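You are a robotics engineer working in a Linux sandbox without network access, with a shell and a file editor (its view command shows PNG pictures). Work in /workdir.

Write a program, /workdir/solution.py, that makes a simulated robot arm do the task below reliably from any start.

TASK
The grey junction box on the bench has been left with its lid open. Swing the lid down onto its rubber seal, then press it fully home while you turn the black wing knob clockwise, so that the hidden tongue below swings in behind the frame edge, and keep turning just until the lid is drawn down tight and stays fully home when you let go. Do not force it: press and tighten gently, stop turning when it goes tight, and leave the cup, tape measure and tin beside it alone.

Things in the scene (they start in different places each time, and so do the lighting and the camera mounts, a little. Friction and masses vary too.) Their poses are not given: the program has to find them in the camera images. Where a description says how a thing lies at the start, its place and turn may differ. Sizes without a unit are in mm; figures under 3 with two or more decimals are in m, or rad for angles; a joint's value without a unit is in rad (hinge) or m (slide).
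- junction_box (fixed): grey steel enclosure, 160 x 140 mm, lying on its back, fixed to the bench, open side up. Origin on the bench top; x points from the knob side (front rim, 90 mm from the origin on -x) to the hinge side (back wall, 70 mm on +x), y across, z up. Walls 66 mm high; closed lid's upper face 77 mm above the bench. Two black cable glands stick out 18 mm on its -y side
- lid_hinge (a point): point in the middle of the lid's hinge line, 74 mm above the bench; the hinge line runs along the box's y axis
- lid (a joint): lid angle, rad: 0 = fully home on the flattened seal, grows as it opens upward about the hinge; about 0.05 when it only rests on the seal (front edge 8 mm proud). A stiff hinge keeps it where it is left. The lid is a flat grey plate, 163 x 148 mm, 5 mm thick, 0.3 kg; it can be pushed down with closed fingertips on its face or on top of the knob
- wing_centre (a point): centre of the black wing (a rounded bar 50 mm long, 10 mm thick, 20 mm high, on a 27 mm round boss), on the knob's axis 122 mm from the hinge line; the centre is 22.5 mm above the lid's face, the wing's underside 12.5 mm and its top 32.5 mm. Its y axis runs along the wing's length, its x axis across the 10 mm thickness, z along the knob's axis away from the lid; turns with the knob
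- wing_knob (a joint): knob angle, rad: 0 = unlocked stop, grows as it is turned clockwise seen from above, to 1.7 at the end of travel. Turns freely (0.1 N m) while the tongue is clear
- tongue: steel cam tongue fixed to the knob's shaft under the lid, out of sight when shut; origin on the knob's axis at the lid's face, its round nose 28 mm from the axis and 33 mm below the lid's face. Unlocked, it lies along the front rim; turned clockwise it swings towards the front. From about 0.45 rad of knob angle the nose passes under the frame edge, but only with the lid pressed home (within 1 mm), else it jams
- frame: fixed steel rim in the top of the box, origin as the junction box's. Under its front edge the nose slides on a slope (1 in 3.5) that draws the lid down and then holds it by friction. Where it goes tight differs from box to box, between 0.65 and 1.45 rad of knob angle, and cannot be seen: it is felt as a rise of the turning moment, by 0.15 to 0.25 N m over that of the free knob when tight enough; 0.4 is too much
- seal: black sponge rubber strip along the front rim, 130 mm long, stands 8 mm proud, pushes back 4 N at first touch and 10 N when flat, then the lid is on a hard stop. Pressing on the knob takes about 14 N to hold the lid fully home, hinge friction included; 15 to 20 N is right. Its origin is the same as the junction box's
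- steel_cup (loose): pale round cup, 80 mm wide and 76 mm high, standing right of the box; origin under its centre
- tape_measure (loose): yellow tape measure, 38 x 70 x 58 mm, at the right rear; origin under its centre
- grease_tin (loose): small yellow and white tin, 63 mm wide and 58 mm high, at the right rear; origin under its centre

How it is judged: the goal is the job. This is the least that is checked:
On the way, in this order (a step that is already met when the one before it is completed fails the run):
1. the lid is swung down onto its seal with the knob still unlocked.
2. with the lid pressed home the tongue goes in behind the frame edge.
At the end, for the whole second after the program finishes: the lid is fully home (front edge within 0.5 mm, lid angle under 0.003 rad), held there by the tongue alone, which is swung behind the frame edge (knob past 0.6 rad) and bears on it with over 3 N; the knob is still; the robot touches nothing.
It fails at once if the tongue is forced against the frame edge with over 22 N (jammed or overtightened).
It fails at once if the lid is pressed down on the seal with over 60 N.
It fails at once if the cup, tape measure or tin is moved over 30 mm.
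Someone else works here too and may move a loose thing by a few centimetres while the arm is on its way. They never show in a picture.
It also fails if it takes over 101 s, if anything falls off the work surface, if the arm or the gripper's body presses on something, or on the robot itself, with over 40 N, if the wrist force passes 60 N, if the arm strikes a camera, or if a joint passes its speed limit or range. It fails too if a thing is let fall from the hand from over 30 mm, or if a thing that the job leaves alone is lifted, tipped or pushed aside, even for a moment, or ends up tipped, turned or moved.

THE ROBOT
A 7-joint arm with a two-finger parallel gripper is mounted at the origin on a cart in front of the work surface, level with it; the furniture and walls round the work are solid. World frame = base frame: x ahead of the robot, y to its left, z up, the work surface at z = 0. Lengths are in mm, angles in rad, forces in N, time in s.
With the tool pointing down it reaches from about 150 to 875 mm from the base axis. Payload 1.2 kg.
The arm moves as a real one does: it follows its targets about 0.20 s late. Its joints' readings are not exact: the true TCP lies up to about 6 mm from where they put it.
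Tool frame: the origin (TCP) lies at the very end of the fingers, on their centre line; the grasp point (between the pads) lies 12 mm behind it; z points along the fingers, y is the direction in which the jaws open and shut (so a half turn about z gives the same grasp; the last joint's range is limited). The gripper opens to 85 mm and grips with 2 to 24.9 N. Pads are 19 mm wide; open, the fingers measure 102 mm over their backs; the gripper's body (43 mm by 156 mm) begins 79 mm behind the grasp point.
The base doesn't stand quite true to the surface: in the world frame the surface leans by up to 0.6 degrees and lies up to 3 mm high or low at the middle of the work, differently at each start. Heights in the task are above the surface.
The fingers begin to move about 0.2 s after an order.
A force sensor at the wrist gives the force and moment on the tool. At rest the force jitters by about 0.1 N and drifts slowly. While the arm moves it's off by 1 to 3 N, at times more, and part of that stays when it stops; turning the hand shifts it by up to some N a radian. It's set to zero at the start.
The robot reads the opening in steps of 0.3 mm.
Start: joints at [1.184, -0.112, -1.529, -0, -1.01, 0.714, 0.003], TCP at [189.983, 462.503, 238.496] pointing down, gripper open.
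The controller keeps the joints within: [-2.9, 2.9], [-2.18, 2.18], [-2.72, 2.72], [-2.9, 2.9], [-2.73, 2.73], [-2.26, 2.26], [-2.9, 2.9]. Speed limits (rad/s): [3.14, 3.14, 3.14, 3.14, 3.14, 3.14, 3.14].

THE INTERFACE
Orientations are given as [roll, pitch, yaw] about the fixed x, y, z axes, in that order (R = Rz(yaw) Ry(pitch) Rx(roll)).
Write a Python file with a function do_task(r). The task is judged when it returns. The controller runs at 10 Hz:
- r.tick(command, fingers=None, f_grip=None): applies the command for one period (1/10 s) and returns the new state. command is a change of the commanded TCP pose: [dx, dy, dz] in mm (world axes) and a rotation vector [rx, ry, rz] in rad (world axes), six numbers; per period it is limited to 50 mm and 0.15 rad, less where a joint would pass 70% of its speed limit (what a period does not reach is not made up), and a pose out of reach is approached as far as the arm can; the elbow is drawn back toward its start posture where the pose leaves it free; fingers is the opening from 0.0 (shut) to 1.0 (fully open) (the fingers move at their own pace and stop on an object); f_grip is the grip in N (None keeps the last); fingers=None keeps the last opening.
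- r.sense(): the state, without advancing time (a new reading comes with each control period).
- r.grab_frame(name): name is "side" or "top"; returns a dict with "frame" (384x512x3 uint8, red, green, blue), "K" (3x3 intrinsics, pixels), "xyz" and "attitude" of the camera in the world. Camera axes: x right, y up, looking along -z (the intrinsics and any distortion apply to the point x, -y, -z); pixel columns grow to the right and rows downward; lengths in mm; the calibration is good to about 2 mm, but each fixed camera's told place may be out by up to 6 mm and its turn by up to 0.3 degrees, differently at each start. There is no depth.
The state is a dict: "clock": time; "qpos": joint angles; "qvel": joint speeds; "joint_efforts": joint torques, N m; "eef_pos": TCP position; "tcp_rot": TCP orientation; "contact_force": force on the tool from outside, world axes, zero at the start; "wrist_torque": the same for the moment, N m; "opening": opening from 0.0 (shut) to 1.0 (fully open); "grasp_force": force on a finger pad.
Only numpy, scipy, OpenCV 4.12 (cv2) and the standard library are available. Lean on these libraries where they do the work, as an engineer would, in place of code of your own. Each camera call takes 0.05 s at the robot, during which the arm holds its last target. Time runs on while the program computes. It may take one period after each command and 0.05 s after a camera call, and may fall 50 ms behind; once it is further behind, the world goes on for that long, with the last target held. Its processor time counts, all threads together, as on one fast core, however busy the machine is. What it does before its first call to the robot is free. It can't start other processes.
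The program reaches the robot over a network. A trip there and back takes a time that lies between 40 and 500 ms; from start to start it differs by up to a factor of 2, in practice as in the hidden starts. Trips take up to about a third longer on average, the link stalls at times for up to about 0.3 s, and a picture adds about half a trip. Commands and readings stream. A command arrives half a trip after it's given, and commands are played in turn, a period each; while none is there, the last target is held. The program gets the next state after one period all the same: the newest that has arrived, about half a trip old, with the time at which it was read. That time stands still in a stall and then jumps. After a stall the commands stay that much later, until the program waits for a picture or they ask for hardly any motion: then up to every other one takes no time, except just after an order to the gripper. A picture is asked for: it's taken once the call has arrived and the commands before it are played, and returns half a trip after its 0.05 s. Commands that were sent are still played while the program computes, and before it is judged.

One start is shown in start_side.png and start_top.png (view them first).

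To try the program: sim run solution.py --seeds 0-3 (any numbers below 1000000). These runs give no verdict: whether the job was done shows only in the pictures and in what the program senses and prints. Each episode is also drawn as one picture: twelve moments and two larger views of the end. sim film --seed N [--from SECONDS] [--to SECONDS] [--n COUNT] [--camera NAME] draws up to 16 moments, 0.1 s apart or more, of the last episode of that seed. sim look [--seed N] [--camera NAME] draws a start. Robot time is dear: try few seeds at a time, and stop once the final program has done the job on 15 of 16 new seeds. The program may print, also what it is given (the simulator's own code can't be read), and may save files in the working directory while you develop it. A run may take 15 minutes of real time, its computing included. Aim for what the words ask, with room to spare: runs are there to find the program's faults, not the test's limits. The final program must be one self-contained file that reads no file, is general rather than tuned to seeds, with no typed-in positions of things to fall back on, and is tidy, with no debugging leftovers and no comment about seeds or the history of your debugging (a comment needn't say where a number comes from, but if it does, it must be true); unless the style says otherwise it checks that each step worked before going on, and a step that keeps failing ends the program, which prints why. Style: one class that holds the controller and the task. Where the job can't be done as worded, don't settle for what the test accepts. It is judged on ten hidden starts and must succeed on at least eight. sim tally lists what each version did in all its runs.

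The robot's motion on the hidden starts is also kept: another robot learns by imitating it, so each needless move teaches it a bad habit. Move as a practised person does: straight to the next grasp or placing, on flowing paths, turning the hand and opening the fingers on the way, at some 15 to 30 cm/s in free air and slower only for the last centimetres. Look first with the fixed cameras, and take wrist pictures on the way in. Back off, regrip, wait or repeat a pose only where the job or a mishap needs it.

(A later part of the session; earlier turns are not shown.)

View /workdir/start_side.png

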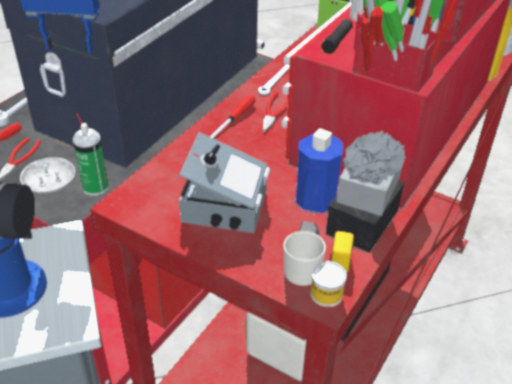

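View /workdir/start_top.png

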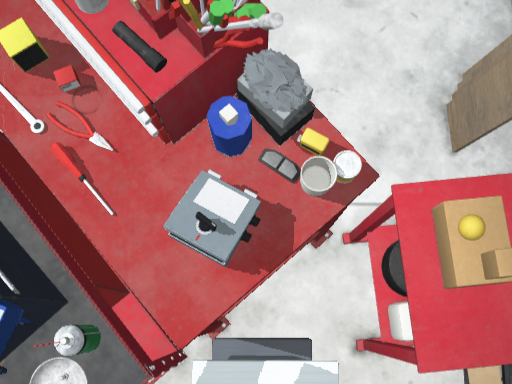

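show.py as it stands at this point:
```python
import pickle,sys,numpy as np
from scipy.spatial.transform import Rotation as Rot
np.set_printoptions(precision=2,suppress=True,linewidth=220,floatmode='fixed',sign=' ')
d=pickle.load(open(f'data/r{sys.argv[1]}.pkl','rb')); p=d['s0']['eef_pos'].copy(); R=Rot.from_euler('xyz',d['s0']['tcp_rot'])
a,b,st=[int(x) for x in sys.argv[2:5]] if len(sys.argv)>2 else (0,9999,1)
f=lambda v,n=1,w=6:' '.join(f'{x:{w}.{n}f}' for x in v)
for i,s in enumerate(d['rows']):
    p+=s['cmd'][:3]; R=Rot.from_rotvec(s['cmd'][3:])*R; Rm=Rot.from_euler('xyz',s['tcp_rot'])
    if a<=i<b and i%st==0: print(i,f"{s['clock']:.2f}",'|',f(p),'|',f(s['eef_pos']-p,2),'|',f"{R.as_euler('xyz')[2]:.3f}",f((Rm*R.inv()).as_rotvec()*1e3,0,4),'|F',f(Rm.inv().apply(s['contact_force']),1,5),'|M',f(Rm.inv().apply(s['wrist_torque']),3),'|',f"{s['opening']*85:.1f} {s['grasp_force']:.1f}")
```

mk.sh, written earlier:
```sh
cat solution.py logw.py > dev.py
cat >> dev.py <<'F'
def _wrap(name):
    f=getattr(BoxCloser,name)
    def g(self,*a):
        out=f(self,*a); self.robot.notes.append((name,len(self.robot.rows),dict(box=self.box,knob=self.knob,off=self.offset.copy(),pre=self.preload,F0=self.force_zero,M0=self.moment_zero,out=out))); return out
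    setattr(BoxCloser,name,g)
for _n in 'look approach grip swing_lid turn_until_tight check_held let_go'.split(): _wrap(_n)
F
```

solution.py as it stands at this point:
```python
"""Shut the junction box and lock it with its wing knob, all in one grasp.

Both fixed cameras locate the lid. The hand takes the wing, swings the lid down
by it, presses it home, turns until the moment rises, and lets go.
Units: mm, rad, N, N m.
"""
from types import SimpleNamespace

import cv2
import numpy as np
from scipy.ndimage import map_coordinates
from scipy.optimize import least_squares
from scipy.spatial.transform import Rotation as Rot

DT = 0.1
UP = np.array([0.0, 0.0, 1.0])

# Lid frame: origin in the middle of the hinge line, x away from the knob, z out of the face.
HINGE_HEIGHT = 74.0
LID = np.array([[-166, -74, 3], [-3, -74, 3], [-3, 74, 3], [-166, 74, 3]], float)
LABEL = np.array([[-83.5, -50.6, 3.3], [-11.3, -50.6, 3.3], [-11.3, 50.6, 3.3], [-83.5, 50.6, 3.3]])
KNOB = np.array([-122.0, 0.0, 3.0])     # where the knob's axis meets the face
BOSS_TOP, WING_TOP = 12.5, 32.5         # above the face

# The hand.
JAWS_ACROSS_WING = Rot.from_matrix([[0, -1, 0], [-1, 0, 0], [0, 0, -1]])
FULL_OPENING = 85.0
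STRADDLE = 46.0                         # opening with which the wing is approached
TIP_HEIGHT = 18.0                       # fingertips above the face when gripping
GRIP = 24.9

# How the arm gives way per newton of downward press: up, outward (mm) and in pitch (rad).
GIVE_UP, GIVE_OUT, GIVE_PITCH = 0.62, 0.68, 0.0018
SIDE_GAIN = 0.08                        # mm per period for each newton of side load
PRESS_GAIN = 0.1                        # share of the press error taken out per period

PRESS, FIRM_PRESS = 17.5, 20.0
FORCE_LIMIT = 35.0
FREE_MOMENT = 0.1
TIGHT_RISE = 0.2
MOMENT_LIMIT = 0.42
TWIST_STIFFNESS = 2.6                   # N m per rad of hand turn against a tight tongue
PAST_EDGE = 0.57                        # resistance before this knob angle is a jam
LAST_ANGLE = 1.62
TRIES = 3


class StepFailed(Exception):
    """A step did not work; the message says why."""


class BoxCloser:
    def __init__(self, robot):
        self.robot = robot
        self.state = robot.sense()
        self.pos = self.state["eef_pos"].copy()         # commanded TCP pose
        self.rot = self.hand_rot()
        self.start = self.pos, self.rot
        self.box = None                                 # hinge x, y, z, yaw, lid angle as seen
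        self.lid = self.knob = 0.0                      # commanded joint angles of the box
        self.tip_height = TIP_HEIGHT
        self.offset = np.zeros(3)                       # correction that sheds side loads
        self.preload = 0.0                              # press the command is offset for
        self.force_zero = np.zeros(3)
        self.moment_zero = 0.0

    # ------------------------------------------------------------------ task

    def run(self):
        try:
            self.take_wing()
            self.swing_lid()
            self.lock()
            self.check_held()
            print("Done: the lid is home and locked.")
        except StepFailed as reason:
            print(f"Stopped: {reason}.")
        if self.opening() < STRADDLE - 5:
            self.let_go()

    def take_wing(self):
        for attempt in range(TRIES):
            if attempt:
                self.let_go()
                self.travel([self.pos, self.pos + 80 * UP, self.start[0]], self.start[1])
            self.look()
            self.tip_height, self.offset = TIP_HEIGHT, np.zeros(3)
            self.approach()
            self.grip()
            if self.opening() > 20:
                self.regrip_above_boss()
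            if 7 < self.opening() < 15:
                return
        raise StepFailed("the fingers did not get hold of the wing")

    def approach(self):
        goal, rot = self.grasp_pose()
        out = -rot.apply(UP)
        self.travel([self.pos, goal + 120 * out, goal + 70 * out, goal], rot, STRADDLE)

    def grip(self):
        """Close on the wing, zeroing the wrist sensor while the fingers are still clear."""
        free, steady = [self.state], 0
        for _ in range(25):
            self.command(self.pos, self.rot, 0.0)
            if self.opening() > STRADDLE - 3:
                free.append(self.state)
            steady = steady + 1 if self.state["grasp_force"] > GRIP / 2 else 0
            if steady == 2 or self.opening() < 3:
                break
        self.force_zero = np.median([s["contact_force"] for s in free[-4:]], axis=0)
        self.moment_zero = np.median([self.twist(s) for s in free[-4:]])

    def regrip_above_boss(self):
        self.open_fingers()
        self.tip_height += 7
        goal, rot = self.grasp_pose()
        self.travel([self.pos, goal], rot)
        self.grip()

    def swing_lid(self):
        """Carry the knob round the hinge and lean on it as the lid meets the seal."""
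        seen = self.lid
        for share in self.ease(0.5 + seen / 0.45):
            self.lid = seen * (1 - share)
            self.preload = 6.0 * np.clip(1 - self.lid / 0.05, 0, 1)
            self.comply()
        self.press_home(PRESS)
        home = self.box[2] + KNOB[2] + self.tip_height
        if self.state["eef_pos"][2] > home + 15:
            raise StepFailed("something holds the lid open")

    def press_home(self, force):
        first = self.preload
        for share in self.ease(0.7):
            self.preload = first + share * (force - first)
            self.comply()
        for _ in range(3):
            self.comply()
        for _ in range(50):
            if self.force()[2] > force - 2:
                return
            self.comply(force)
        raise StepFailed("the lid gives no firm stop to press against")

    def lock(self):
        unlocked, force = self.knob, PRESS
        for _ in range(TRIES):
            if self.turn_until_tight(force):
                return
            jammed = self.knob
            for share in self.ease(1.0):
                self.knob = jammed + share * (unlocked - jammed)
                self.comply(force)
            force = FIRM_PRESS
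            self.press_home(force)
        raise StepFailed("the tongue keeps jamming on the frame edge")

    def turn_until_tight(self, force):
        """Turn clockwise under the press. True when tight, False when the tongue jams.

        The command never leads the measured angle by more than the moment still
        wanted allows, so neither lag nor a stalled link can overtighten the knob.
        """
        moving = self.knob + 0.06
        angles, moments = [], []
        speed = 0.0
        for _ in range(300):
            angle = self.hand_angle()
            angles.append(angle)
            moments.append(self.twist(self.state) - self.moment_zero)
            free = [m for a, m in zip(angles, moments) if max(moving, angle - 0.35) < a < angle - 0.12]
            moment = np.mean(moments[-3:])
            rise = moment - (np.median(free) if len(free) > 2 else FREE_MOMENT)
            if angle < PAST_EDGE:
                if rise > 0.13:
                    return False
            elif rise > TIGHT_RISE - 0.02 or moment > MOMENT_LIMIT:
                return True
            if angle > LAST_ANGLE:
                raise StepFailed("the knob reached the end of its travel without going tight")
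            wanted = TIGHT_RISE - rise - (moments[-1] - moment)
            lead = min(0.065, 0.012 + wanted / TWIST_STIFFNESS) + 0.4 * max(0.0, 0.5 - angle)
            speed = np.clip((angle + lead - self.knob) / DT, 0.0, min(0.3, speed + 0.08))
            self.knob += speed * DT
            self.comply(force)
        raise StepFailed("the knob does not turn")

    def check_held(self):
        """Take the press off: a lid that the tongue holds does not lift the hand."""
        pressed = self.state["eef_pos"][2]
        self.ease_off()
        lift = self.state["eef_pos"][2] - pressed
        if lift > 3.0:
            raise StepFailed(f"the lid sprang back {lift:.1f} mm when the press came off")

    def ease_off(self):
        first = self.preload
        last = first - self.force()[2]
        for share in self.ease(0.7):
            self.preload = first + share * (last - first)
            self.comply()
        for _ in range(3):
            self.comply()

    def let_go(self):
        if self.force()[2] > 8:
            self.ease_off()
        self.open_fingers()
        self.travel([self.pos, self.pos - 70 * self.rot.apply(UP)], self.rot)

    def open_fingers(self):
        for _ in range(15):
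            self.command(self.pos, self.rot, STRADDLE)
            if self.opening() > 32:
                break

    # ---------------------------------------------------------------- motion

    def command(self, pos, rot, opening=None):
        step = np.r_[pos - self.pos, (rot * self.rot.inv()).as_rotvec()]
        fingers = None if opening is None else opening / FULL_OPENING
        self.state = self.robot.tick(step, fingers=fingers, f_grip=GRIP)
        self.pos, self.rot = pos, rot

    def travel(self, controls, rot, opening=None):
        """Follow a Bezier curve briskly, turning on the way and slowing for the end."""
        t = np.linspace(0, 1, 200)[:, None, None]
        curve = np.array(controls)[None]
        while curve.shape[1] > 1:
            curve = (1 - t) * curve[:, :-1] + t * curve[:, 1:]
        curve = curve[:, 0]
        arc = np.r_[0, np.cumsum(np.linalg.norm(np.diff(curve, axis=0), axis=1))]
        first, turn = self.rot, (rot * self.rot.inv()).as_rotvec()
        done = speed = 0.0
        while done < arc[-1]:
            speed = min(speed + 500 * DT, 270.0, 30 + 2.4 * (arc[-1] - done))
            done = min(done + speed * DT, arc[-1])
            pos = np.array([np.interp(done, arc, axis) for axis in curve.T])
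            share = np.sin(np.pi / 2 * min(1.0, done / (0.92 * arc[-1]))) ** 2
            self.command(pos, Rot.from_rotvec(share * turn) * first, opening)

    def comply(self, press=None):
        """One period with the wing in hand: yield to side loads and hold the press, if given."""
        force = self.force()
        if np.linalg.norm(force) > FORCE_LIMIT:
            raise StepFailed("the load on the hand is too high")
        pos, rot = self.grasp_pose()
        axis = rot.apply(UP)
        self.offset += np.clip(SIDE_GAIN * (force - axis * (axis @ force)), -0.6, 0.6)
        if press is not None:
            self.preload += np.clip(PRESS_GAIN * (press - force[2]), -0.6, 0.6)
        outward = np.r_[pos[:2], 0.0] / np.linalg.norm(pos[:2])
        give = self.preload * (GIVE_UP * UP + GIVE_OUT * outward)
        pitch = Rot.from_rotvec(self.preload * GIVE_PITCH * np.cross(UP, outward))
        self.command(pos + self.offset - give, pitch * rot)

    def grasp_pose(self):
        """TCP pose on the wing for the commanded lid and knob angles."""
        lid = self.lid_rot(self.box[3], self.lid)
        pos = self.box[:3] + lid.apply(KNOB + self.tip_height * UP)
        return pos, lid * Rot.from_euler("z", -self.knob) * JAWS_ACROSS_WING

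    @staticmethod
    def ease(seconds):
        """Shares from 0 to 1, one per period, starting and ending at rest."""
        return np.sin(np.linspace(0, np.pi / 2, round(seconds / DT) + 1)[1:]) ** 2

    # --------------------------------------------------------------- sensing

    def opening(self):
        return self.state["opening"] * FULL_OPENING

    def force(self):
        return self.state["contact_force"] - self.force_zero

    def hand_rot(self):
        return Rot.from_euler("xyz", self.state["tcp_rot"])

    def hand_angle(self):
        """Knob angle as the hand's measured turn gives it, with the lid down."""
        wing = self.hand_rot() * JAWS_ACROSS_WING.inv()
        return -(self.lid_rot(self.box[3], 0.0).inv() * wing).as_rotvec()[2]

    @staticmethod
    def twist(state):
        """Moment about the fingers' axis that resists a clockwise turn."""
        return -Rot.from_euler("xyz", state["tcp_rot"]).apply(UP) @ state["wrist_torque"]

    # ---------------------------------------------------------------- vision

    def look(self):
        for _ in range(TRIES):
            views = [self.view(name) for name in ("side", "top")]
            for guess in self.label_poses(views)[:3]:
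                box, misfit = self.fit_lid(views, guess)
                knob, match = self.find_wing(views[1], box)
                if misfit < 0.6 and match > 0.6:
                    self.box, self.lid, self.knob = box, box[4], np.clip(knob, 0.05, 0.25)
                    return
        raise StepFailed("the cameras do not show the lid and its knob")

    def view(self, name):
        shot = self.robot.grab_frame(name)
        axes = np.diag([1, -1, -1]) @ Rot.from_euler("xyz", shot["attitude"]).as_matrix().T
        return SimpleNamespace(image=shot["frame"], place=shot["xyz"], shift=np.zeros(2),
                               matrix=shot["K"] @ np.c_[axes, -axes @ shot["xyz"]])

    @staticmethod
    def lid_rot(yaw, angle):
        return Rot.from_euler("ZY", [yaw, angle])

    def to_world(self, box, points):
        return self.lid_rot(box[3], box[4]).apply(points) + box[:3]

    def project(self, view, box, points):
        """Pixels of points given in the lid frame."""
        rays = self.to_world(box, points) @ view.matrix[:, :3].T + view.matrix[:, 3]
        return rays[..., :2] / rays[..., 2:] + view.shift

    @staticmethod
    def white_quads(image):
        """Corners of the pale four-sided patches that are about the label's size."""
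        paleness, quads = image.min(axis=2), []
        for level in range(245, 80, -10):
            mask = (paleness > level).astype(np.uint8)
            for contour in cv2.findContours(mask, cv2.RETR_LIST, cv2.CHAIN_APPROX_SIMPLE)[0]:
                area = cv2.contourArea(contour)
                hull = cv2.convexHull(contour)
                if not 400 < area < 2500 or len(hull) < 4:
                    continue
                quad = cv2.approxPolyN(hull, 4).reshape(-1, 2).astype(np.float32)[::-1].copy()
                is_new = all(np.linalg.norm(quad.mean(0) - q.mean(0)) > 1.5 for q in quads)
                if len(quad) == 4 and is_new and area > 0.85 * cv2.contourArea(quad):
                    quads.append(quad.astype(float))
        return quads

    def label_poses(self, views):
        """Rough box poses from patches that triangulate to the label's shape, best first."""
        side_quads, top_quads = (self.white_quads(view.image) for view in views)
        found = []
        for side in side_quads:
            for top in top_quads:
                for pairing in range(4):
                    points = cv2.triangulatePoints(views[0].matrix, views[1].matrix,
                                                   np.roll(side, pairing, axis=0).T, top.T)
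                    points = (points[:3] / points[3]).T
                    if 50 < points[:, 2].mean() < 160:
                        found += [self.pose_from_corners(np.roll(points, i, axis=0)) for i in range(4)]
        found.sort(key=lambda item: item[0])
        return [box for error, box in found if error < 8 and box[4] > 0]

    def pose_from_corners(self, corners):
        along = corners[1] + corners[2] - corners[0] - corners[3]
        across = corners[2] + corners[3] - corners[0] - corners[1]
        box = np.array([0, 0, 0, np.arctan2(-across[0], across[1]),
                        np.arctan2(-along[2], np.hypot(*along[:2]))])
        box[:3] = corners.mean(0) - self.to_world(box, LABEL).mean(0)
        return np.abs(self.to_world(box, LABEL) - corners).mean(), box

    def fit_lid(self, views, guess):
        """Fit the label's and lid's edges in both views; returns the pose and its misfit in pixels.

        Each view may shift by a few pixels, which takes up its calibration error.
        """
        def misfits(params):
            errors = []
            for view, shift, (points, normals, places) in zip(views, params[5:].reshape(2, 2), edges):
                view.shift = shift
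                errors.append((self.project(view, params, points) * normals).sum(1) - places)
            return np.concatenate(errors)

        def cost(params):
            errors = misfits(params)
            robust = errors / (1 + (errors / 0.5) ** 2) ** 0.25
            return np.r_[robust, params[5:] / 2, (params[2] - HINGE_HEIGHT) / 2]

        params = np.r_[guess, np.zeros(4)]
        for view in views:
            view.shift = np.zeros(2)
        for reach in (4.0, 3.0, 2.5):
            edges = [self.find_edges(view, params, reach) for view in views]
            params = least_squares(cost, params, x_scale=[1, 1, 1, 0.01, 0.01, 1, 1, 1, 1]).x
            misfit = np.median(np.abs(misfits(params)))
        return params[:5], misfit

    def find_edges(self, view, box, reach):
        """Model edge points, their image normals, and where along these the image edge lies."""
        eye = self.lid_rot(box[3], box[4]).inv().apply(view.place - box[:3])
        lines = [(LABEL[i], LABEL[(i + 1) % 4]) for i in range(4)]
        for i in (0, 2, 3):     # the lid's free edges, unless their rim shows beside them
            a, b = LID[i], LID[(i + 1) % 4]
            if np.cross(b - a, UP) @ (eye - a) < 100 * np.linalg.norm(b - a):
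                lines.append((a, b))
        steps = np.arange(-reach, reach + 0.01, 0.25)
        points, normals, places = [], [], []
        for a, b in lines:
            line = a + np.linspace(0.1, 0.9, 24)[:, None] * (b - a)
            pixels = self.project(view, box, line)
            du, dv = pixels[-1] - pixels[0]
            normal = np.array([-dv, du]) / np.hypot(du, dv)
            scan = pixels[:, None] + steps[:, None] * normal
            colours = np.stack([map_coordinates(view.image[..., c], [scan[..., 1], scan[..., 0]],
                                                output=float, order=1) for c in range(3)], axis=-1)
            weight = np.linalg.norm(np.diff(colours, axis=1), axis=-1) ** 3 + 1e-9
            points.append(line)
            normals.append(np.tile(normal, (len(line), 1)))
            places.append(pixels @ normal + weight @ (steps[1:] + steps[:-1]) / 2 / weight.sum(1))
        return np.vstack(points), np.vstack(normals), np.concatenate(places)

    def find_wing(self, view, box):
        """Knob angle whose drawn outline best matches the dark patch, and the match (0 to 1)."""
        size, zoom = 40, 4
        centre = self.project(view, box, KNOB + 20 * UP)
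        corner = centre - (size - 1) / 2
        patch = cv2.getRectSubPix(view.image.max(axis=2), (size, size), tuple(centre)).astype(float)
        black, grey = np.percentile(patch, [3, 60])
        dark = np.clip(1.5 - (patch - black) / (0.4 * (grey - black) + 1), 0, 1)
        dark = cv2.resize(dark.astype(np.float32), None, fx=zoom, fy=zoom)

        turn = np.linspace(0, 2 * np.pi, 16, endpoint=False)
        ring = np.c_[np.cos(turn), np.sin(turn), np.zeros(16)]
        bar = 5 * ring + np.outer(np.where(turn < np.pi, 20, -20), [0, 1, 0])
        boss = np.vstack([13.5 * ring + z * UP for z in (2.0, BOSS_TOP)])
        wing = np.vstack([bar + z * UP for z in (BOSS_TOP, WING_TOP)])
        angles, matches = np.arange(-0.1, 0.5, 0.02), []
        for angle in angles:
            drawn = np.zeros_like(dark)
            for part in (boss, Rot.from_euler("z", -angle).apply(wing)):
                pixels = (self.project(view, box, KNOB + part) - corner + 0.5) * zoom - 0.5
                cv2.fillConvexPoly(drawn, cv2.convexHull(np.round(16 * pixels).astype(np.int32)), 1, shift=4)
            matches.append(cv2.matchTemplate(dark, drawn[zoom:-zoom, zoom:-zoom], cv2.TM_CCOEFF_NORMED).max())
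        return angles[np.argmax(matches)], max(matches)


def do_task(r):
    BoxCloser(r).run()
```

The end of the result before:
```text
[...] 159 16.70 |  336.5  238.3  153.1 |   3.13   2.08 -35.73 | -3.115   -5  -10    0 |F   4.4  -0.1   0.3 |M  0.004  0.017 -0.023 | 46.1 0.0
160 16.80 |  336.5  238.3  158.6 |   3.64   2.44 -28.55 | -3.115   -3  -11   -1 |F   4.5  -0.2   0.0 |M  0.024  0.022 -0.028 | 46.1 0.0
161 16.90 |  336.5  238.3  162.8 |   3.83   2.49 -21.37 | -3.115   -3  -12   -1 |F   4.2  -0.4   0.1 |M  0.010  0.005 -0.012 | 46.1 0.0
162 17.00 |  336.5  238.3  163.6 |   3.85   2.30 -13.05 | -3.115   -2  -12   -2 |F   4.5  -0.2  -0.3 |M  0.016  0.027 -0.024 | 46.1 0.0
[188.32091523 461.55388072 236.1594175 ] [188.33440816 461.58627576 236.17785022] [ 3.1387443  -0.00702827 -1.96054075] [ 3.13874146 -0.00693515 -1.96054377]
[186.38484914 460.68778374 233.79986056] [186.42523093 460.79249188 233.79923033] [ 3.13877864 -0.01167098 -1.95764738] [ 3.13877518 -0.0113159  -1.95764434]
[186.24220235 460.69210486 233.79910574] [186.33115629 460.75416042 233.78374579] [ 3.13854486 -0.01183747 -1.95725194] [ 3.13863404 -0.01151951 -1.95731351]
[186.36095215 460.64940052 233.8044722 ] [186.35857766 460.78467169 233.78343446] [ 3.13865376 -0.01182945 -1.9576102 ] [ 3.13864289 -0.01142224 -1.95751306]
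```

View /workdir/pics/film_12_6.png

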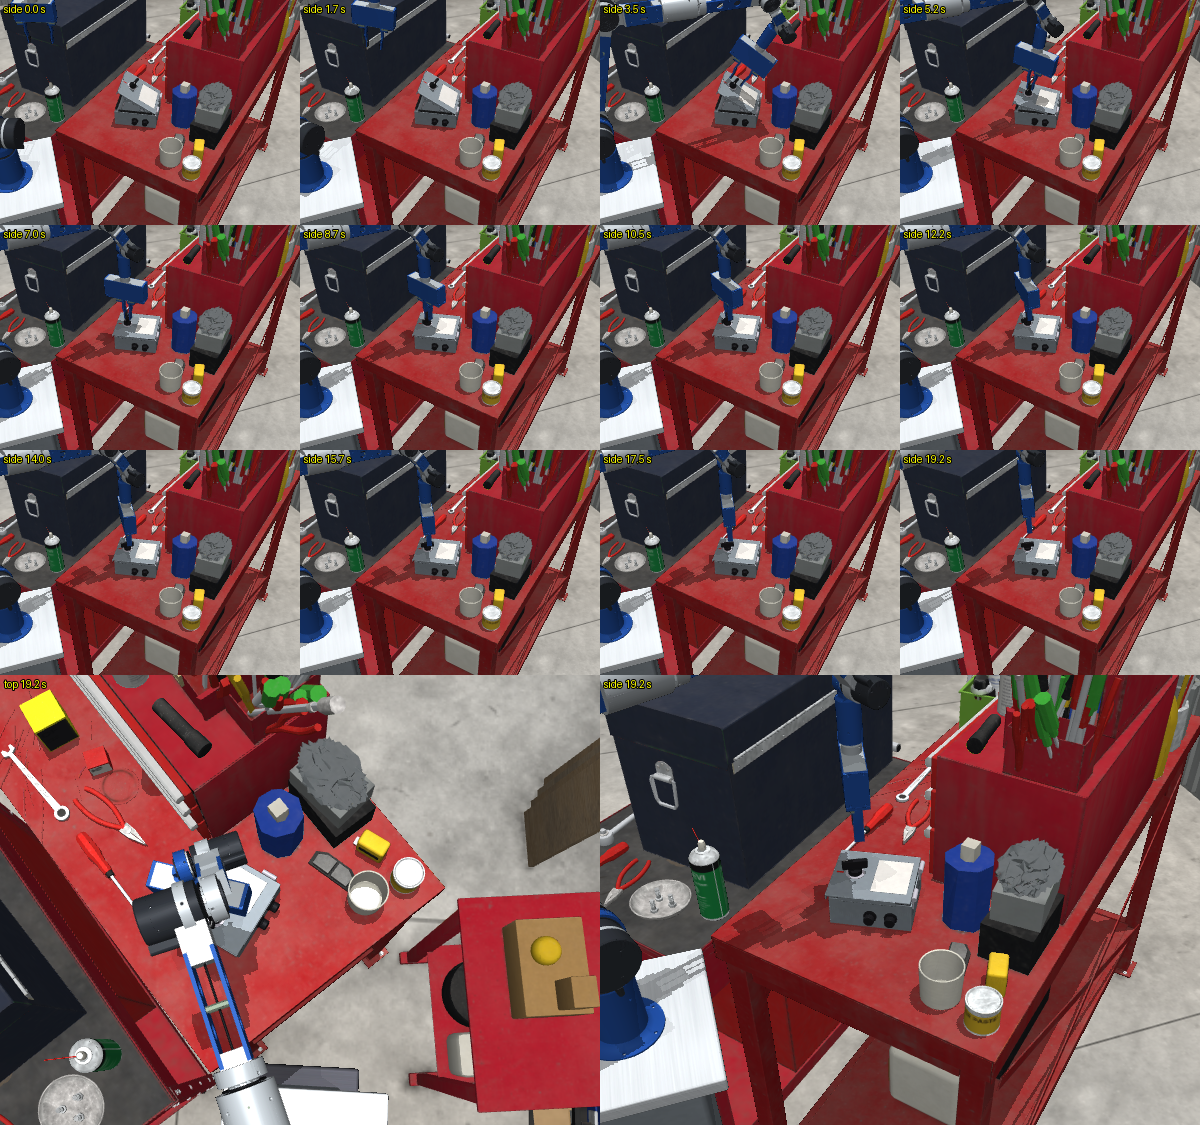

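```bash
cd /workdir; python3 - <<'E'
s=open('solution.py').read()
def rep(a,b):
    global s
    assert s.count(a)==1,a
    s=s.replace(a,b)
def between(a,b,new):
    global s
    i=s.index(a); j=s.index(b,i); s=s[:i]+new+s[j:]
rep('''# The hand.
''','''# The hand. Commands are changes of a target that begins at the robot's start pose.
START_POS = np.array([189.983, 462.503, 238.496])
START_ROT = Rot.from_euler("xyz", [np.pi, 0.0, -1.9606])
''')
rep("TIP_HEIGHT = 18.0 ","TIP_HEIGHT = 19.0 ")
between("SIDE_GAIN =","PRESS, FIRM",'''SIDE_GAIN = 0.08                        # mm per period for each newton of side load
FOLLOW_GAIN = 0.25                      # share of the side deflection taken out per period
PRESS_GAIN = 0.05                       # mm per period for each newton of press error

''')
rep("MOMENT_LIMIT = 0.42\n","")
between("        self.pos = self.state[","        self.box = None",'''        self.pos, self.rot = START_POS, START_ROT       # commanded TCP pose
''')
rep("# correction that sheds side loads","# correction to the grasp pose, by feel")
rep("self.start[0]], self.start[1])","START_POS], START_ROT)")
rep("self.preload = 6.0 * np.clip(1 - self.lid / 0.05, 0, 1)\n            self.comply()","self.preload = 6.0 * np.clip(1 - self.lid / 0.05, 0, 1)\n            self.yield_to_side_load()\n            self.hold_wing()")
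between("    def press_home","    def lock",'''    def press_home(self, force):
        first = self.preload
        for share in np.r_[self.ease(0.7), np.ones(3)]:
            self.preload = first + share * (force - first)
            self.follow_knob()
            self.hold_wing()
        for _ in range(50):
            if self.force()[2] > force - 2:
                return
            self.keep_pressing()
        raise StepFailed("the lid gives no firm stop to press against")

''')
between("    def lock","    def open_fingers",'''    def lock(self):
        unlocked = self.knob
        for _ in range(TRIES):
            if self.turn_until_tight():
                return
            jammed = self.knob
            for share in self.ease(1.0):
                self.knob = jammed + share * (unlocked - jammed)
                self.keep_pressing()
            self.press_home(FIRM_PRESS)
        raise StepFailed("the tongue keeps jamming on the frame edge")

    def turn_until_tight(self):
        """Turn clockwise under the press. True when tight, False when the tongue jams.

        The command never leads the measured angle by more than the moment still
        wanted allows, so neither lag nor a stalled link overtightens the knob.
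        """
        moving = self.knob + 0.06
        angles, moments = [], []
        speed = 0.0
        for _ in range(300):
            angle = self.hand_angle()
            angles.append(angle)
            moments.append(self.twist(self.state) - self.moment_zero)
            free = self.free_moment(np.array(angles), np.array(moments), moving)
            rise = np.mean(moments[-3:]) - free
            if angle < PAST_EDGE:
                if rise > JAM_RISE:
                    return False
            elif rise > TIGHT_RISE - 0.02:
                return True
            if angle > LAST_ANGLE:
                raise StepFailed("the knob reached the end of its travel without going tight")
            wanted = free + TIGHT_RISE - moments[-1]
            lead = min(0.065, 0.012 + wanted / TWIST_STIFFNESS) + 0.4 * max(0.0, 0.5 - angle)
            speed = np.clip((angle + lead - self.knob) / DT, 0.0, min(0.3, speed + 0.08))
            self.knob += speed * DT
            self.keep_pressing()
        raise StepFailed("the knob does not turn")

    @staticmethod
    def free_moment(angles, moments, moving):
        """What a free knob would read now: a line through the stretch just turned.

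        The line's slope takes up the sensor's drift with the turn of the hand.
        """
        behind = angles[-1] - angles
        free = (angles > moving) & (behind > 0.15) & (behind < 0.7)
        if free.sum() < 3:
            return FREE_MOMENT
        spread = angles[free] - angles[free].mean()
        slope = np.clip(spread @ moments[free] / (spread @ spread + 0.06), -0.2, 0.2)
        return moments[free].mean() + slope * behind[free].mean()

    def check_held(self):
        """Take the press off: a lid that the tongue holds does not lift the hand."""
        pressed = self.state["eef_pos"][2]
        self.relax()
        for _ in range(4):
            self.command(self.pos, self.rot)
        lift = self.state["eef_pos"][2] - pressed
        if lift > 1.2:
            raise StepFailed(f"the lid sprang back {lift:.1f} mm when the press came off")

    def relax(self):
        """Unload the arm by bringing its target to where the hand is."""
        first, shift = self.pos, self.state["eef_pos"] - self.pos
        rot, turn = self.rot, (self.hand_rot() * self.rot.inv()).as_rotvec()
        for share in self.ease(0.6):
            self.command(first + share * shift, Rot.from_rotvec(share * turn) * rot)
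        self.preload = 0.0

    def let_go(self):
        if self.preload:
            self.relax()
        self.open_fingers()
        self.travel([self.pos, self.pos - 70 * self.rot.apply(UP)], self.rot)

''')
rep("TIGHT_RISE = 0.2\n","TIGHT_RISE, JAM_RISE = 0.2, 0.13\n")
between("    def comply","    def grasp_pose",'''    def hold_wing(self):
        """One period with the wing in hand, aiming off by what the arm gives under the press."""
        if np.linalg.norm(self.force()) > FORCE_LIMIT:
            raise StepFailed("the load on the hand is too high")
        pos, rot = self.grasp_pose()
        outward = np.r_[pos[:2], 0.0] / np.linalg.norm(pos[:2])
        give = self.preload * (GIVE_UP * UP + GIVE_OUT * outward)
        pitch = Rot.from_rotvec(self.preload * GIVE_PITCH * np.cross(UP, outward))
        self.command(pos + self.offset - give, pitch * rot)

    def keep_pressing(self):
        self.offset[2] += np.clip(PRESS_GAIN * (self.force()[2] - self.preload), -0.4, 0.4)
        self.follow_knob()
        self.hold_wing()

    def yield_to_side_load(self):
        force, axis = self.force(), self.rot.apply(UP)
        self.offset += np.clip(SIDE_GAIN * (force - axis * (axis @ force)), -0.6, 0.6)

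    def follow_knob(self):
        """Go where the knob pulls the hand. Unlike the force reading, this does not drift in a turn."""
        deflection = self.state["eef_pos"] - self.grasp_pose()[0] - self.offset
        self.offset[:2] += FOLLOW_GAIN * deflection[:2]

''')
open('solution.py','w').write(s)
E
sh mk.sh; sim run dev.py --seeds 3-5; python3 plot.py 4 5 6
```

View /workdir/pics/plot.png

```text
seed 3: ran (18.31 s, 0.12 s of it while the program computed)
  peaks (forces smoothed over 0.04 s; joint_speed as a share of its limit): {'wrist_N': 18.05, 'joint_speed': 0.24}
  printed:
    Done: the lid is home and locked.
    log 6
seed 4: ran (17.32 s, 0.23 s of it while the program computed)
  peaks (forces smoothed over 0.04 s; joint_speed as a share of its limit): {'wrist_N': 18.41, 'joint_speed': 0.34}
  printed:
    Done: the lid is home and locked.
    log 5
seed 5: ran (16.12 s, 0.17 s of it while the program computed)
  peaks (forces smoothed over 0.04 s; joint_speed as a share of its limit): {'wrist_N': 20.2, 'joint_speed': 0.27}
  printed:
    Done: the lid is home and locked.
    log 4
seed 3 drawn, picture: /workdir/pics/film_15_3.png
seed 4 drawn, picture: /workdir/pics/film_15_4.png
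seed 5 drawn, picture: /workdir/pics/film_15_5.png
3 run
4 [('approach', np.float64(3.0)), ('grip', np.float64(3.8)), ('swing_lid', np.float64(6.0)), ('turn_until_tight', np.float64(12.2)), ('check_held', np.float64(13.2)), ('let_go', np.float64(14.7))] 
   box [526.1 148.2] [-1.28, 0.33] k0 0.18 open 9.8 axis/e [-1.1 -0.4 -0. ] h [20.6 20.4 20.6] tight 1.10 free 0.203 rise 0.236 end 0.036 tilt 0.0 Fend [1.2 0.4 7.5] Fafter [-0.4 -0.1 -0. ] Mafter 0.126
5 [('approach', np.float64(2.8)), ('grip', np.float64(3.6)), ('swing_lid', np.float64(7.4)), ('turn_until_tight', np.float64(13.3)), ('check_held', np.float64(14.4)), ('let_go', np.float64(15.8))] 
   box [477.9 148.7] [-1.3, 0.47] k0 0.2 open 10.0 axis/e [ 0.8 -0.6 -0.5] h [17.7 17.5 17.6] tight 0.92 free 0.132 rise 0.213 end -0.046 tilt 0.1 Fend [0.5 3.8 4.6] Fafter [ 0.   2.2 -0.4] Mafter 0.036
6 [('approach', np.float64(2.7)), ('grip', np.float64(3.5)), ('swing_lid', np.float64(6.4)), ('turn_until_tight', np.float64(14.4)), ('check_held', np.float64(15.4)), ('let_go', np.float64(16.9))] 
   box [522.8 179.2] [-0.24, 0.3] k0 0.14 open 10.0 axis/e [-5.7  6.8 -6.7] h [16.4 16.1 16.2] tight 1.12 free 0.139 rise 0.186 end -0.042 tilt 0.0 Fend [4.2 0.1 9.2] Fafter [ 0.  -0.8  0.1] Mafter 0.01
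```

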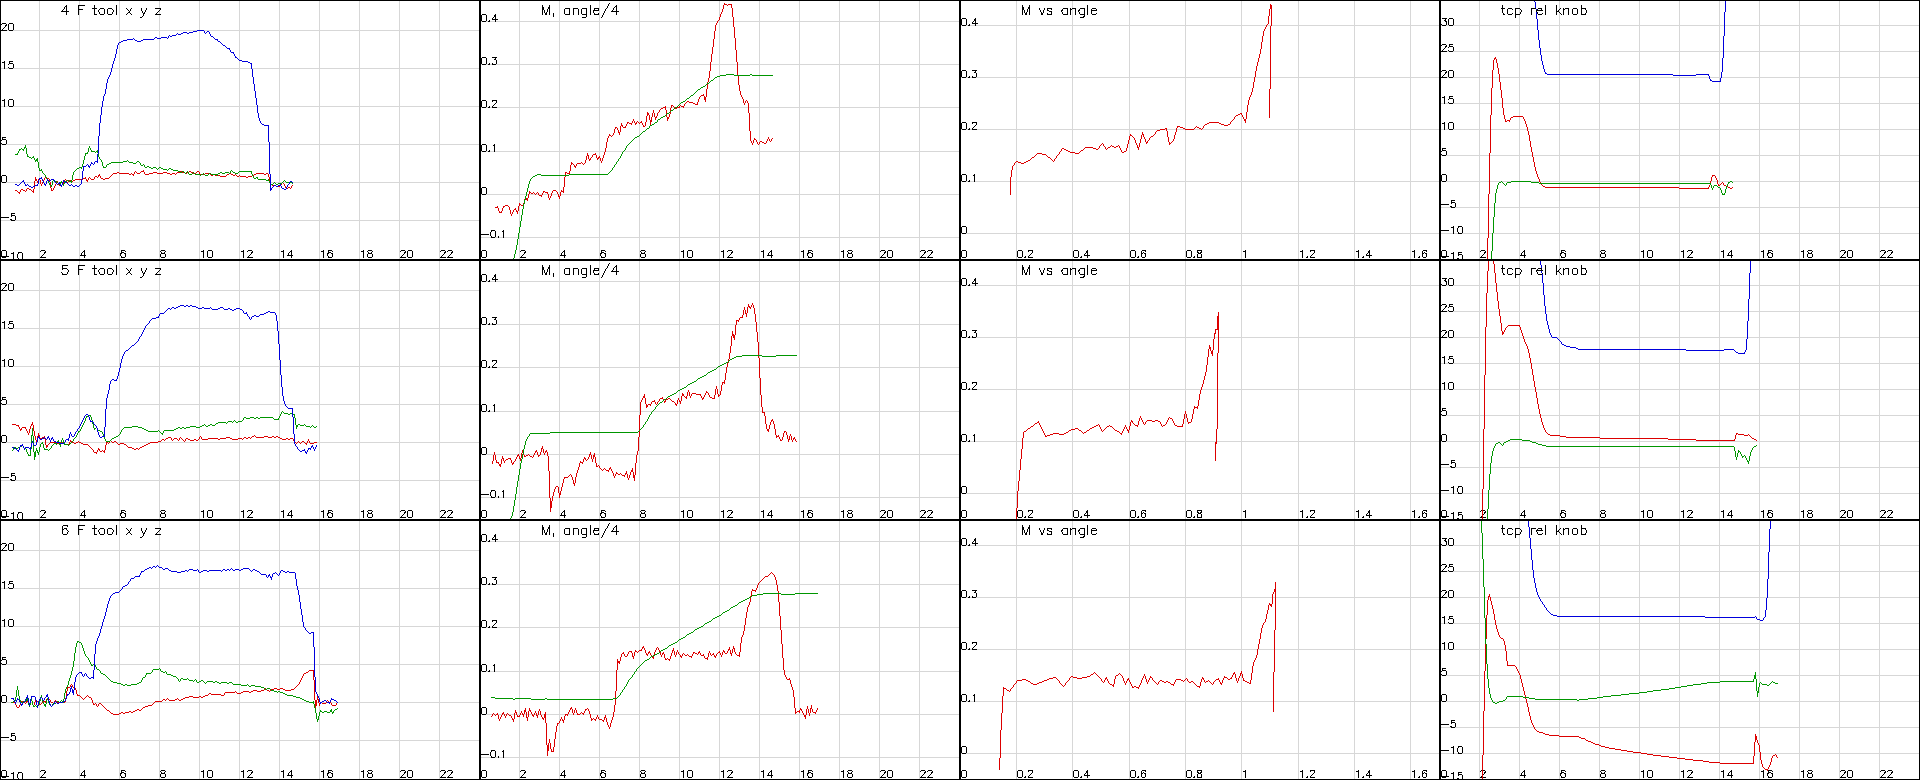

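```bash
cd /workdir; python3 - <<'E'
s=open('solution.py').read()
def rep(a,b):
    global s
    assert s.count(a)==1,a
    s=s.replace(a,b)
def between(a,b,new):
    global s
    i=s.index(a); j=s.index(b,i); s=s[:i]+new+s[j:]
rep("            self.check_held()\n","")
between("    def lock","    def turn_until",'''    def lock(self):
        unlocked = self.knob
        for attempt in range(TRIES):
            if attempt:
                self.press_home(FIRM_PRESS)
                reached = self.knob
                for share in self.ease(0.5 + (reached - unlocked) / 0.6):
                    self.knob = reached + share * (unlocked - reached)
                    self.keep_pressing()
            if not self.turn_until_tight():
                print("The tongue jammed on the frame edge.")
            elif self.lid_stays_home():
                return
            else:
                print("The lid sprang back when the press came off.")
        raise StepFailed("the tongue does not hold the lid")

''')
between("    def check_held","    def let_go",'''    def lid_stays_home(self):
        """Take the press off: a lid that the tongue holds does not lift the hand."""
        pressed = self.state["eef_pos"][2]
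        self.relax()
        for _ in range(15):
            if self.force()[2] < 4:
                break
            self.command(self.pos + 0.4 * UP, self.rot)
        return self.state["eef_pos"][2] - pressed < 1.2

    def relax(self):
        """Unload the arm: aim at where the hand is, and a little higher against joint friction."""
        first, shift = self.pos, self.state["eef_pos"] + 2 * UP - self.pos
        rot, turn = self.rot, (self.hand_rot() * self.rot.inv()).as_rotvec()
        for share in self.ease(0.6):
            self.command(first + share * shift, Rot.from_rotvec(share * turn) * rot)
        self.preload = 0.0

''')
open('solution.py','w').write(s)
E
sed -i 's/check_held/lid_stays_home/g' mk.sh plot.py; sh mk.sh
# fault A: first grasp 11 mm too low (lands on boss), first press too weak (jam)
cp dev.py fa.py; cat >> fa.py <<'E'
PRESS=8.0; TIP_HEIGHT=9.0
E
# fault B: first approach 22 mm too high (miss)
cp dev.py fb.py; cat >> fb.py <<'E'
_a=BoxCloser.approach
def _b(self,n=[0]):
    if not n[0]: self.tip_height+=22
    n[0]+=1; _a(self)
BoxCloser.approach=_b
E
sim run fa.py --seeds 4-4; sim run fb.py --seeds 7-7; python3 plot.py 7 8
```

View /workdir/pics/plot.png

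```text
seed 4: ran (17.02 s, 0.09 s of it while the program computed)
  peaks (forces smoothed over 0.04 s; joint_speed as a share of its limit): {'wrist_N': 7.8, 'joint_speed': 0.34}
  printed:
    Done: the lid is home and locked.
    log 7
seed 4 drawn, picture: /workdir/pics/film_16_4.png
1 run
seed 7: ran (25.9 s, 0.22 s of it while the program computed)
  peaks (forces smoothed over 0.04 s; joint_speed as a share of its limit): {'wrist_N': 18.93, 'joint_speed': 0.32}
  printed:
    Done: the lid is home and locked.
    log 8
seed 7 drawn, picture: /workdir/pics/film_17_7.png
1 run
7 [('approach', np.float64(2.6)), ('grip', np.float64(3.2)), ('grip', np.float64(4.6)), ('swing_lid', np.float64(7.1)), ('turn_until_tight', np.float64(13.4)), ('lid_stays_home', np.float64(14.1)), ('let_go', np.float64(15.6))] 
   box [477.9 148.7] [-1.3, 0.47] k0 0.2 open 10.0 axis/e [ 1.1 -0.3 -0.8] h [17.4 14.3 14.4] tight 0.96 free 0.203 rise 0.238 end 0.057 tilt 0.3 Fend [-0.1  4.1  0.3] Fafter [ 0.3  2.9 -0.4] Mafter 0.046
8 [('approach', np.float64(2.6)), ('grip', np.float64(3.5)), ('let_go', np.float64(5.1)), ('look', np.float64(7.1)), ('approach', np.float64(9.9)), ('grip', np.float64(10.7)), ('swing_lid', np.float64(13.2)), ('turn_until_tight', np.float64(21.8)), ('lid_stays_home', np.float64(22.8)), ('let_go', np.float64(24.4))] 
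   box [471.  207.1] [-0.32, 0.46] k0 0.18 open 10.0 axis/e [-1.  -0.3  0.8] h [18.7 18.6 18.8] tight 1.15 free 0.112 rise 0.196 end -0.030 tilt 0.2 Fend [-1.2 -0.3 -1. ] Fafter [ 1.  -2.   1.3] Mafter 0.021
```

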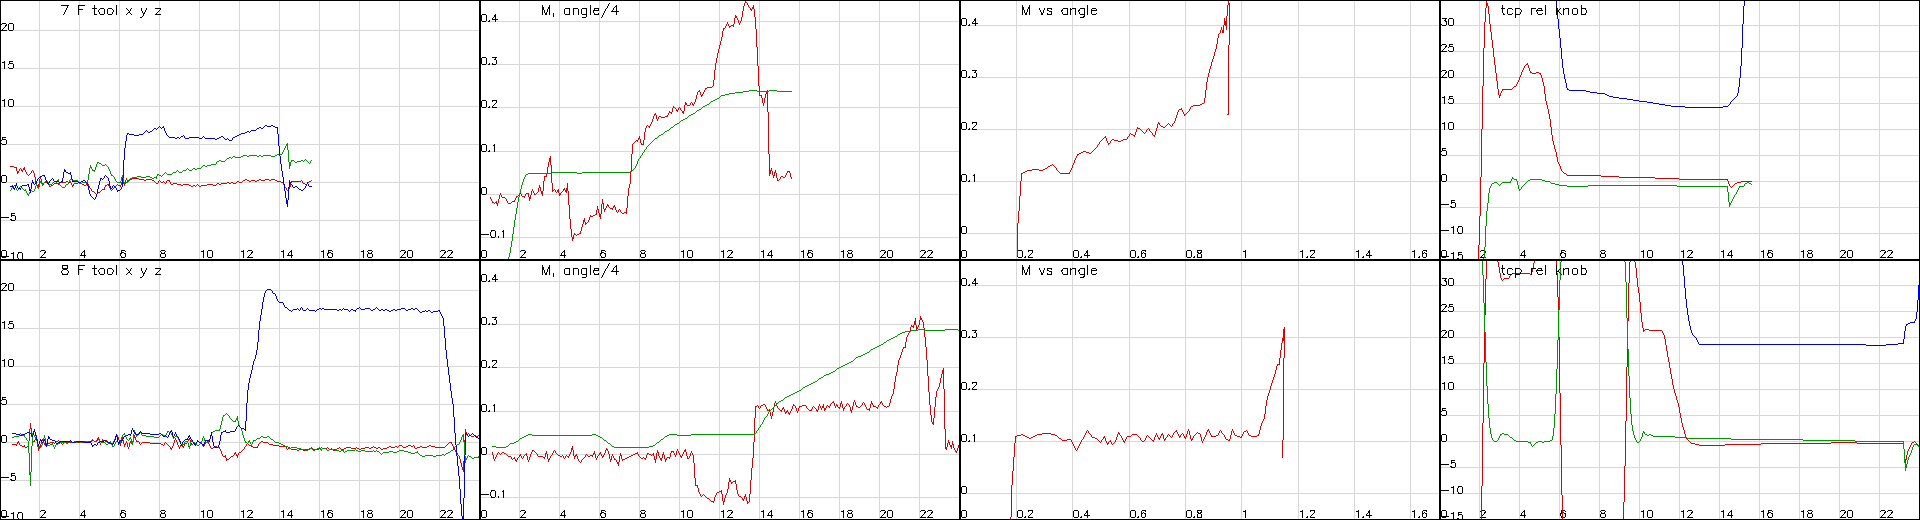

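```bash
cd /workdir; python3 - <<'E'
import pickle
for i in (4,5,6,7,8):
    d=pickle.load(open(f'data/r{i}.pkl','rb')); n=[j for k,j,v in d['notes'] if k=='turn_until_tight'][-1]
    print(i,[round(float(s['contact_force'][2]-d['rows'][-1]['contact_force'][2]),1) for s in d['rows'][n-1:n+20]])
E
```

```text
4 [16.0, 15.9, 16.0, 15.8, 15.7, 14.3, 12.5, 9.8, 8.7, 8.0, 7.7, 7.5, 7.5, 7.5, -0.9, -0.5, -0.4, -0.4, -0.3, -0.3, -0.7]
5 [17.5, 17.6, 17.5, 17.5, 17.5, 17.2, 14.5, 10.2, 6.9, 5.6, 5.2, 5.0, 4.9, 4.9, 0.5, -0.1, -0.5, -0.7, -0.7, -0.5, -0.9]
6 [17.1, 17.0, 17.0, 17.0, 16.9, 15.6, 14.5, 14.5, 10.1, 9.7, 9.3, 9.1, 9.1, 9.1, 1.4, 1.1, 0.3, -0.2, 0.1, 0.3, 0.0]
7 [7.8, 7.8, 7.9, 7.8, 7.7, 7.7, 4.6, 2.5, 0.7, -1.1, -2.6, 0.7, 0.2, -0.2, -0.1, -0.2, -0.5, -0.6, -0.5, -0.2, 0.5]
8 [15.9, 16.0, 16.0, 15.8, 14.9, 13.2, 10.2, 7.0, 5.0, 3.3, 0.8, -2.3, -6.4, -10.4, -13.3, -0.1, -0.1, -0.5, -0.2, -0.1, -0.3]
```

```bash
cd /workdir; python3 show.py 8 194 216 1; python3 show.py 6 134 156 1
```

```text
194 20.70 |  344.5  236.6   81.8 |  10.58   9.47  13.70 | -3.033   16  -38   59 |F  -0.8  -2.0 -16.4 |M -0.045 -0.163 -0.145 | 10.0 24.8
195 20.80 |  344.5  236.6   81.8 |  10.57   9.47  13.68 | -3.042   16  -38   58 |F  -1.2  -1.9 -16.5 |M -0.042 -0.183 -0.178 | 10.0 24.9
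196 20.90 |  344.5  236.6   81.8 |  10.56   9.47  13.65 | -3.052   16  -38   58 |F  -1.0  -1.8 -16.3 |M -0.014 -0.208 -0.199 | 10.0 24.9
197 20.99 |  344.5  236.6   81.8 |  10.54   9.48  13.63 | -3.055   16  -38   52 |F  -1.0  -2.1 -16.2 |M -0.032 -0.224 -0.218 | 10.0 24.9
198 21.07 |  344.5  236.6   81.8 |  10.54   9.48  13.63 | -3.057   15  -39   46 |F  -0.9  -2.2 -15.9 |M  0.002 -0.222 -0.229 | 10.0 24.9
199 21.20 |  344.5  236.6   81.7 |  10.53   9.48  13.62 | -3.059   15  -39   38 |F  -1.0  -2.4 -16.1 |M  0.010 -0.246 -0.250 | 10.0 24.9
200 21.30 |  344.5  236.6   81.7 |  10.54   9.48  13.62 | -3.063   15  -39   35 |F  -1.0  -2.3 -16.2 |M  0.034 -0.269 -0.251 | 10.0 24.9
201 21.39 |  344.5  236.6   81.7 |  10.55   9.49  13.62 | -3.069   15  -39   38 |F  -1.0  -2.3 -16.1 |M  0.045 -0.262 -0.274 | 10.0 24.9
202 21.50 |  344.4  236.6   81.7 |  10.54   9.49  13.62 | -3.069   15  -39   34 |F  -0.8  -2.3 -16.2 |M  0.040 -0.257 -0.283 | 10.0 25.0
203 21.60 |  344.4  236.6   81.7 |  10.55   9.49  13.63 | -3.069   15  -39   31 |F  -0.9  -2.3 -16.0 |M  0.024 -0.270 -0.302 | 10.0 25.0
204 21.70 |  344.4  236.6   81.7 |  10.55   9.49  13.63 | -3.069   14  -39   27 |F  -1.0  -2.4 -16.1 |M  0.019 -0.268 -0.296 | 10.0 25.0
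205 21.80 |  344.4  236.6   81.7 |  10.56   9.49  13.64 | -3.069   14  -39   24 |F  -1.0  -2.3 -16.1 |M  0.033 -0.281 -0.318 | 10.0 25.0
206 21.89 |  345.1  237.1   82.4 |   9.90   9.04  12.90 | -3.068   13  -37   22 |F  -1.0  -2.3 -16.2 |M  0.028 -0.292 -0.289 | 10.0 25.0
207 22.00 |  346.8  238.3   84.4 |   8.12   7.80  10.90 | -3.064   10  -32   17 |F  -1.1  -2.2 -16.2 |M  0.023 -0.286 -0.303 | 10.0 25.0
208 22.09 |  349.3  240.0   87.1 |   5.68   6.11   8.16 | -3.058    6  -25   12 |F  -1.1  -2.2 -16.0 |M  0.031 -0.312 -0.322 | 10.0 25.0
209 22.20 |  351.7  241.7   89.9 |   3.25   4.42   5.43 | -3.053    2  -18    6 |F  -1.1  -2.2 -15.1 |M  0.030 -0.292 -0.307 | 10.0 25.0
210 22.28 |  353.5  242.9   91.9 |   1.46   3.18   3.45 | -3.049   -0  -13    3 |F  -1.1  -2.3 -13.4 |M  0.020 -0.287 -0.284 | 10.0 25.0
211 22.39 |  354.2  243.4   92.6 |   0.81   2.72   2.75 | -3.047   -1  -12    3 |F  -0.8  -1.9 -10.4 |M -0.017 -0.253 -0.241 | 10.0 24.9
212 22.50 |  354.2  243.4   93.0 |   0.82   2.72   2.38 | -3.047   -1  -12    5 |F  -0.4  -1.8  -7.2 |M -0.062 -0.161 -0.128 | 10.0 24.9
213 22.60 |  354.2  243.4   93.4 |   0.82   2.72   2.01 | -3.047   -1  -13    8 |F  -0.4  -1.6  -5.2 |M -0.095 -0.163 -0.081 | 10.0 24.9
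214 22.70 |  354.2  243.4   93.8 |   0.81   2.71   1.63 | -3.047   -1  -13    9 |F  -0.9  -1.5  -3.5 |M -0.125 -0.203 -0.071 | 10.0 24.9
215 22.78 |  354.2  243.4   94.2 |   0.81   2.71   1.26 | -3.047   -1  -13    9 |F  -1.3  -1.2  -1.0 |M -0.171 -0.295 -0.100 | 10.0 24.9
134 13.97 |  382.8  207.6   81.2 |  10.76   7.11  11.34 | -2.950   14  -35   29 |F   1.8   1.4 -16.2 |M -0.359  0.165 -0.304 | 9.8 25.0
135 14.09 |  382.8  207.6   81.2 |  10.77   7.10  11.36 | -2.950   14  -35   26 |F   1.9   1.3 -16.8 |M -0.363  0.172 -0.309 | 9.8 25.0
136 14.19 |  382.8  207.7   81.1 |  10.77   7.09  11.36 | -2.950   14  -35   22 |F   1.8   1.2 -16.7 |M -0.361  0.168 -0.314 | 9.8 25.0
137 14.29 |  382.8  207.7   81.1 |  10.78   7.07  11.36 | -2.951   14  -35   21 |F   1.7   1.1 -16.6 |M -0.348  0.163 -0.319 | 9.8 25.0
138 14.38 |  382.8  207.7   81.1 |  10.80   7.05  11.38 | -2.951   14  -36   21 |F   1.7   1.0 -16.6 |M -0.317  0.171 -0.318 | 9.8 25.0
139 14.49 |  383.5  208.1   81.7 |  10.09   6.69  10.77 | -2.950   13  -34   19 |F   1.6   1.0 -16.6 |M -0.288  0.167 -0.324 | 9.8 25.0
140 14.59 |  385.4  209.1   83.4 |   8.16   5.68   9.11 | -2.947   10  -29   15 |F   1.7   0.9 -16.6 |M -0.284  0.142 -0.329 | 9.8 25.0
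141 14.69 |  388.0  210.5   85.6 |   5.53   4.30   6.85 | -2.942    6  -22   10 |F   1.8   0.8 -16.5 |M -0.284  0.171 -0.323 | 9.8 25.0
142 14.79 |  390.6  211.9   87.9 |   2.90   2.92   4.59 | -2.938    2  -14    6 |F   1.9   0.8 -16.5 |M -0.252  0.190 -0.317 | 9.8 25.0
143 14.88 |  392.6  212.9   89.6 |   0.98   1.91   2.95 | -2.934   -0  -10    3 |F   2.2   0.7 -15.2 |M -0.256  0.239 -0.308 | 9.8 25.0
144 14.93 |  393.3  213.2   90.2 |   0.28   1.54   2.36 | -2.933   -1   -8    3 |F   2.4   0.7 -14.0 |M -0.254  0.282 -0.278 | 9.8 25.0
145 14.93 |  393.3  213.2   90.2 |   0.28   1.54   2.36 | -2.933   -1   -8    3 |F   2.4   0.7 -14.0 |M -0.254  0.282 -0.278 | 9.8 25.0
146 15.18 |  393.3  213.2   90.2 |   0.31   1.56   2.41 | -2.933   -1   -9    8 |F   3.5   0.4  -9.7 |M -0.196  0.530 -0.116 | 9.8 24.9
147 15.28 |  393.3  213.2   90.2 |   0.32   1.56   2.42 | -2.933   -1   -9    9 |F   3.9   0.3  -9.3 |M -0.183  0.574 -0.093 | 9.8 24.9
148 15.39 |  393.3  213.2   90.2 |   0.32   1.55   2.42 | -2.933   -1   -9   10 |F   4.0   0.2  -8.9 |M -0.179  0.619 -0.080 | 9.8 24.9
149 15.49 |  393.3  213.2   90.2 |   0.33   1.55   2.42 | -2.933   -1   -9   11 |F   4.2   0.1  -8.6 |M -0.163  0.645 -0.084 | 9.8 24.9
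150 15.59 |  393.3  213.2   90.2 |   0.33   1.55   2.42 | -2.933   -1   -9   11 |F   4.2   0.0  -8.6 |M -0.150  0.656 -0.067 | 9.8 24.9
151 15.69 |  393.3  213.2   90.2 |   0.33   1.55   2.42 | -2.933   -1   -9   11 |F   4.2   0.1  -8.7 |M -0.165  0.629 -0.053 | 9.8 24.9
152 15.79 |  393.3  213.2   90.2 |   6.15   1.98   2.52 | -2.933    4  -24    5 |F  -0.8  -1.0  -1.0 |M  0.019 -0.026 -0.003 | 16.0 0.0
153 15.89 |  393.3  213.2   90.2 |   3.66  -2.27   2.10 | -2.933   -4  -14   -1 |F   0.9  -2.4  -0.6 |M  0.130  0.089 -0.007 | 28.2 0.0
154 15.99 |  393.3  213.2   90.2 |   3.49   0.43   2.00 | -2.933    1  -15   -1 |F  -0.4  -1.5   0.2 |M  0.017  0.002 -0.006 | 41.0 0.0
155 16.08 |  393.3  213.2   95.2 |   1.33   1.02  -3.17 | -2.933   -1  -11    2 |F  -0.0  -1.0   0.7 |M  0.009  0.012 -0.013 | 45.3 0.0
```

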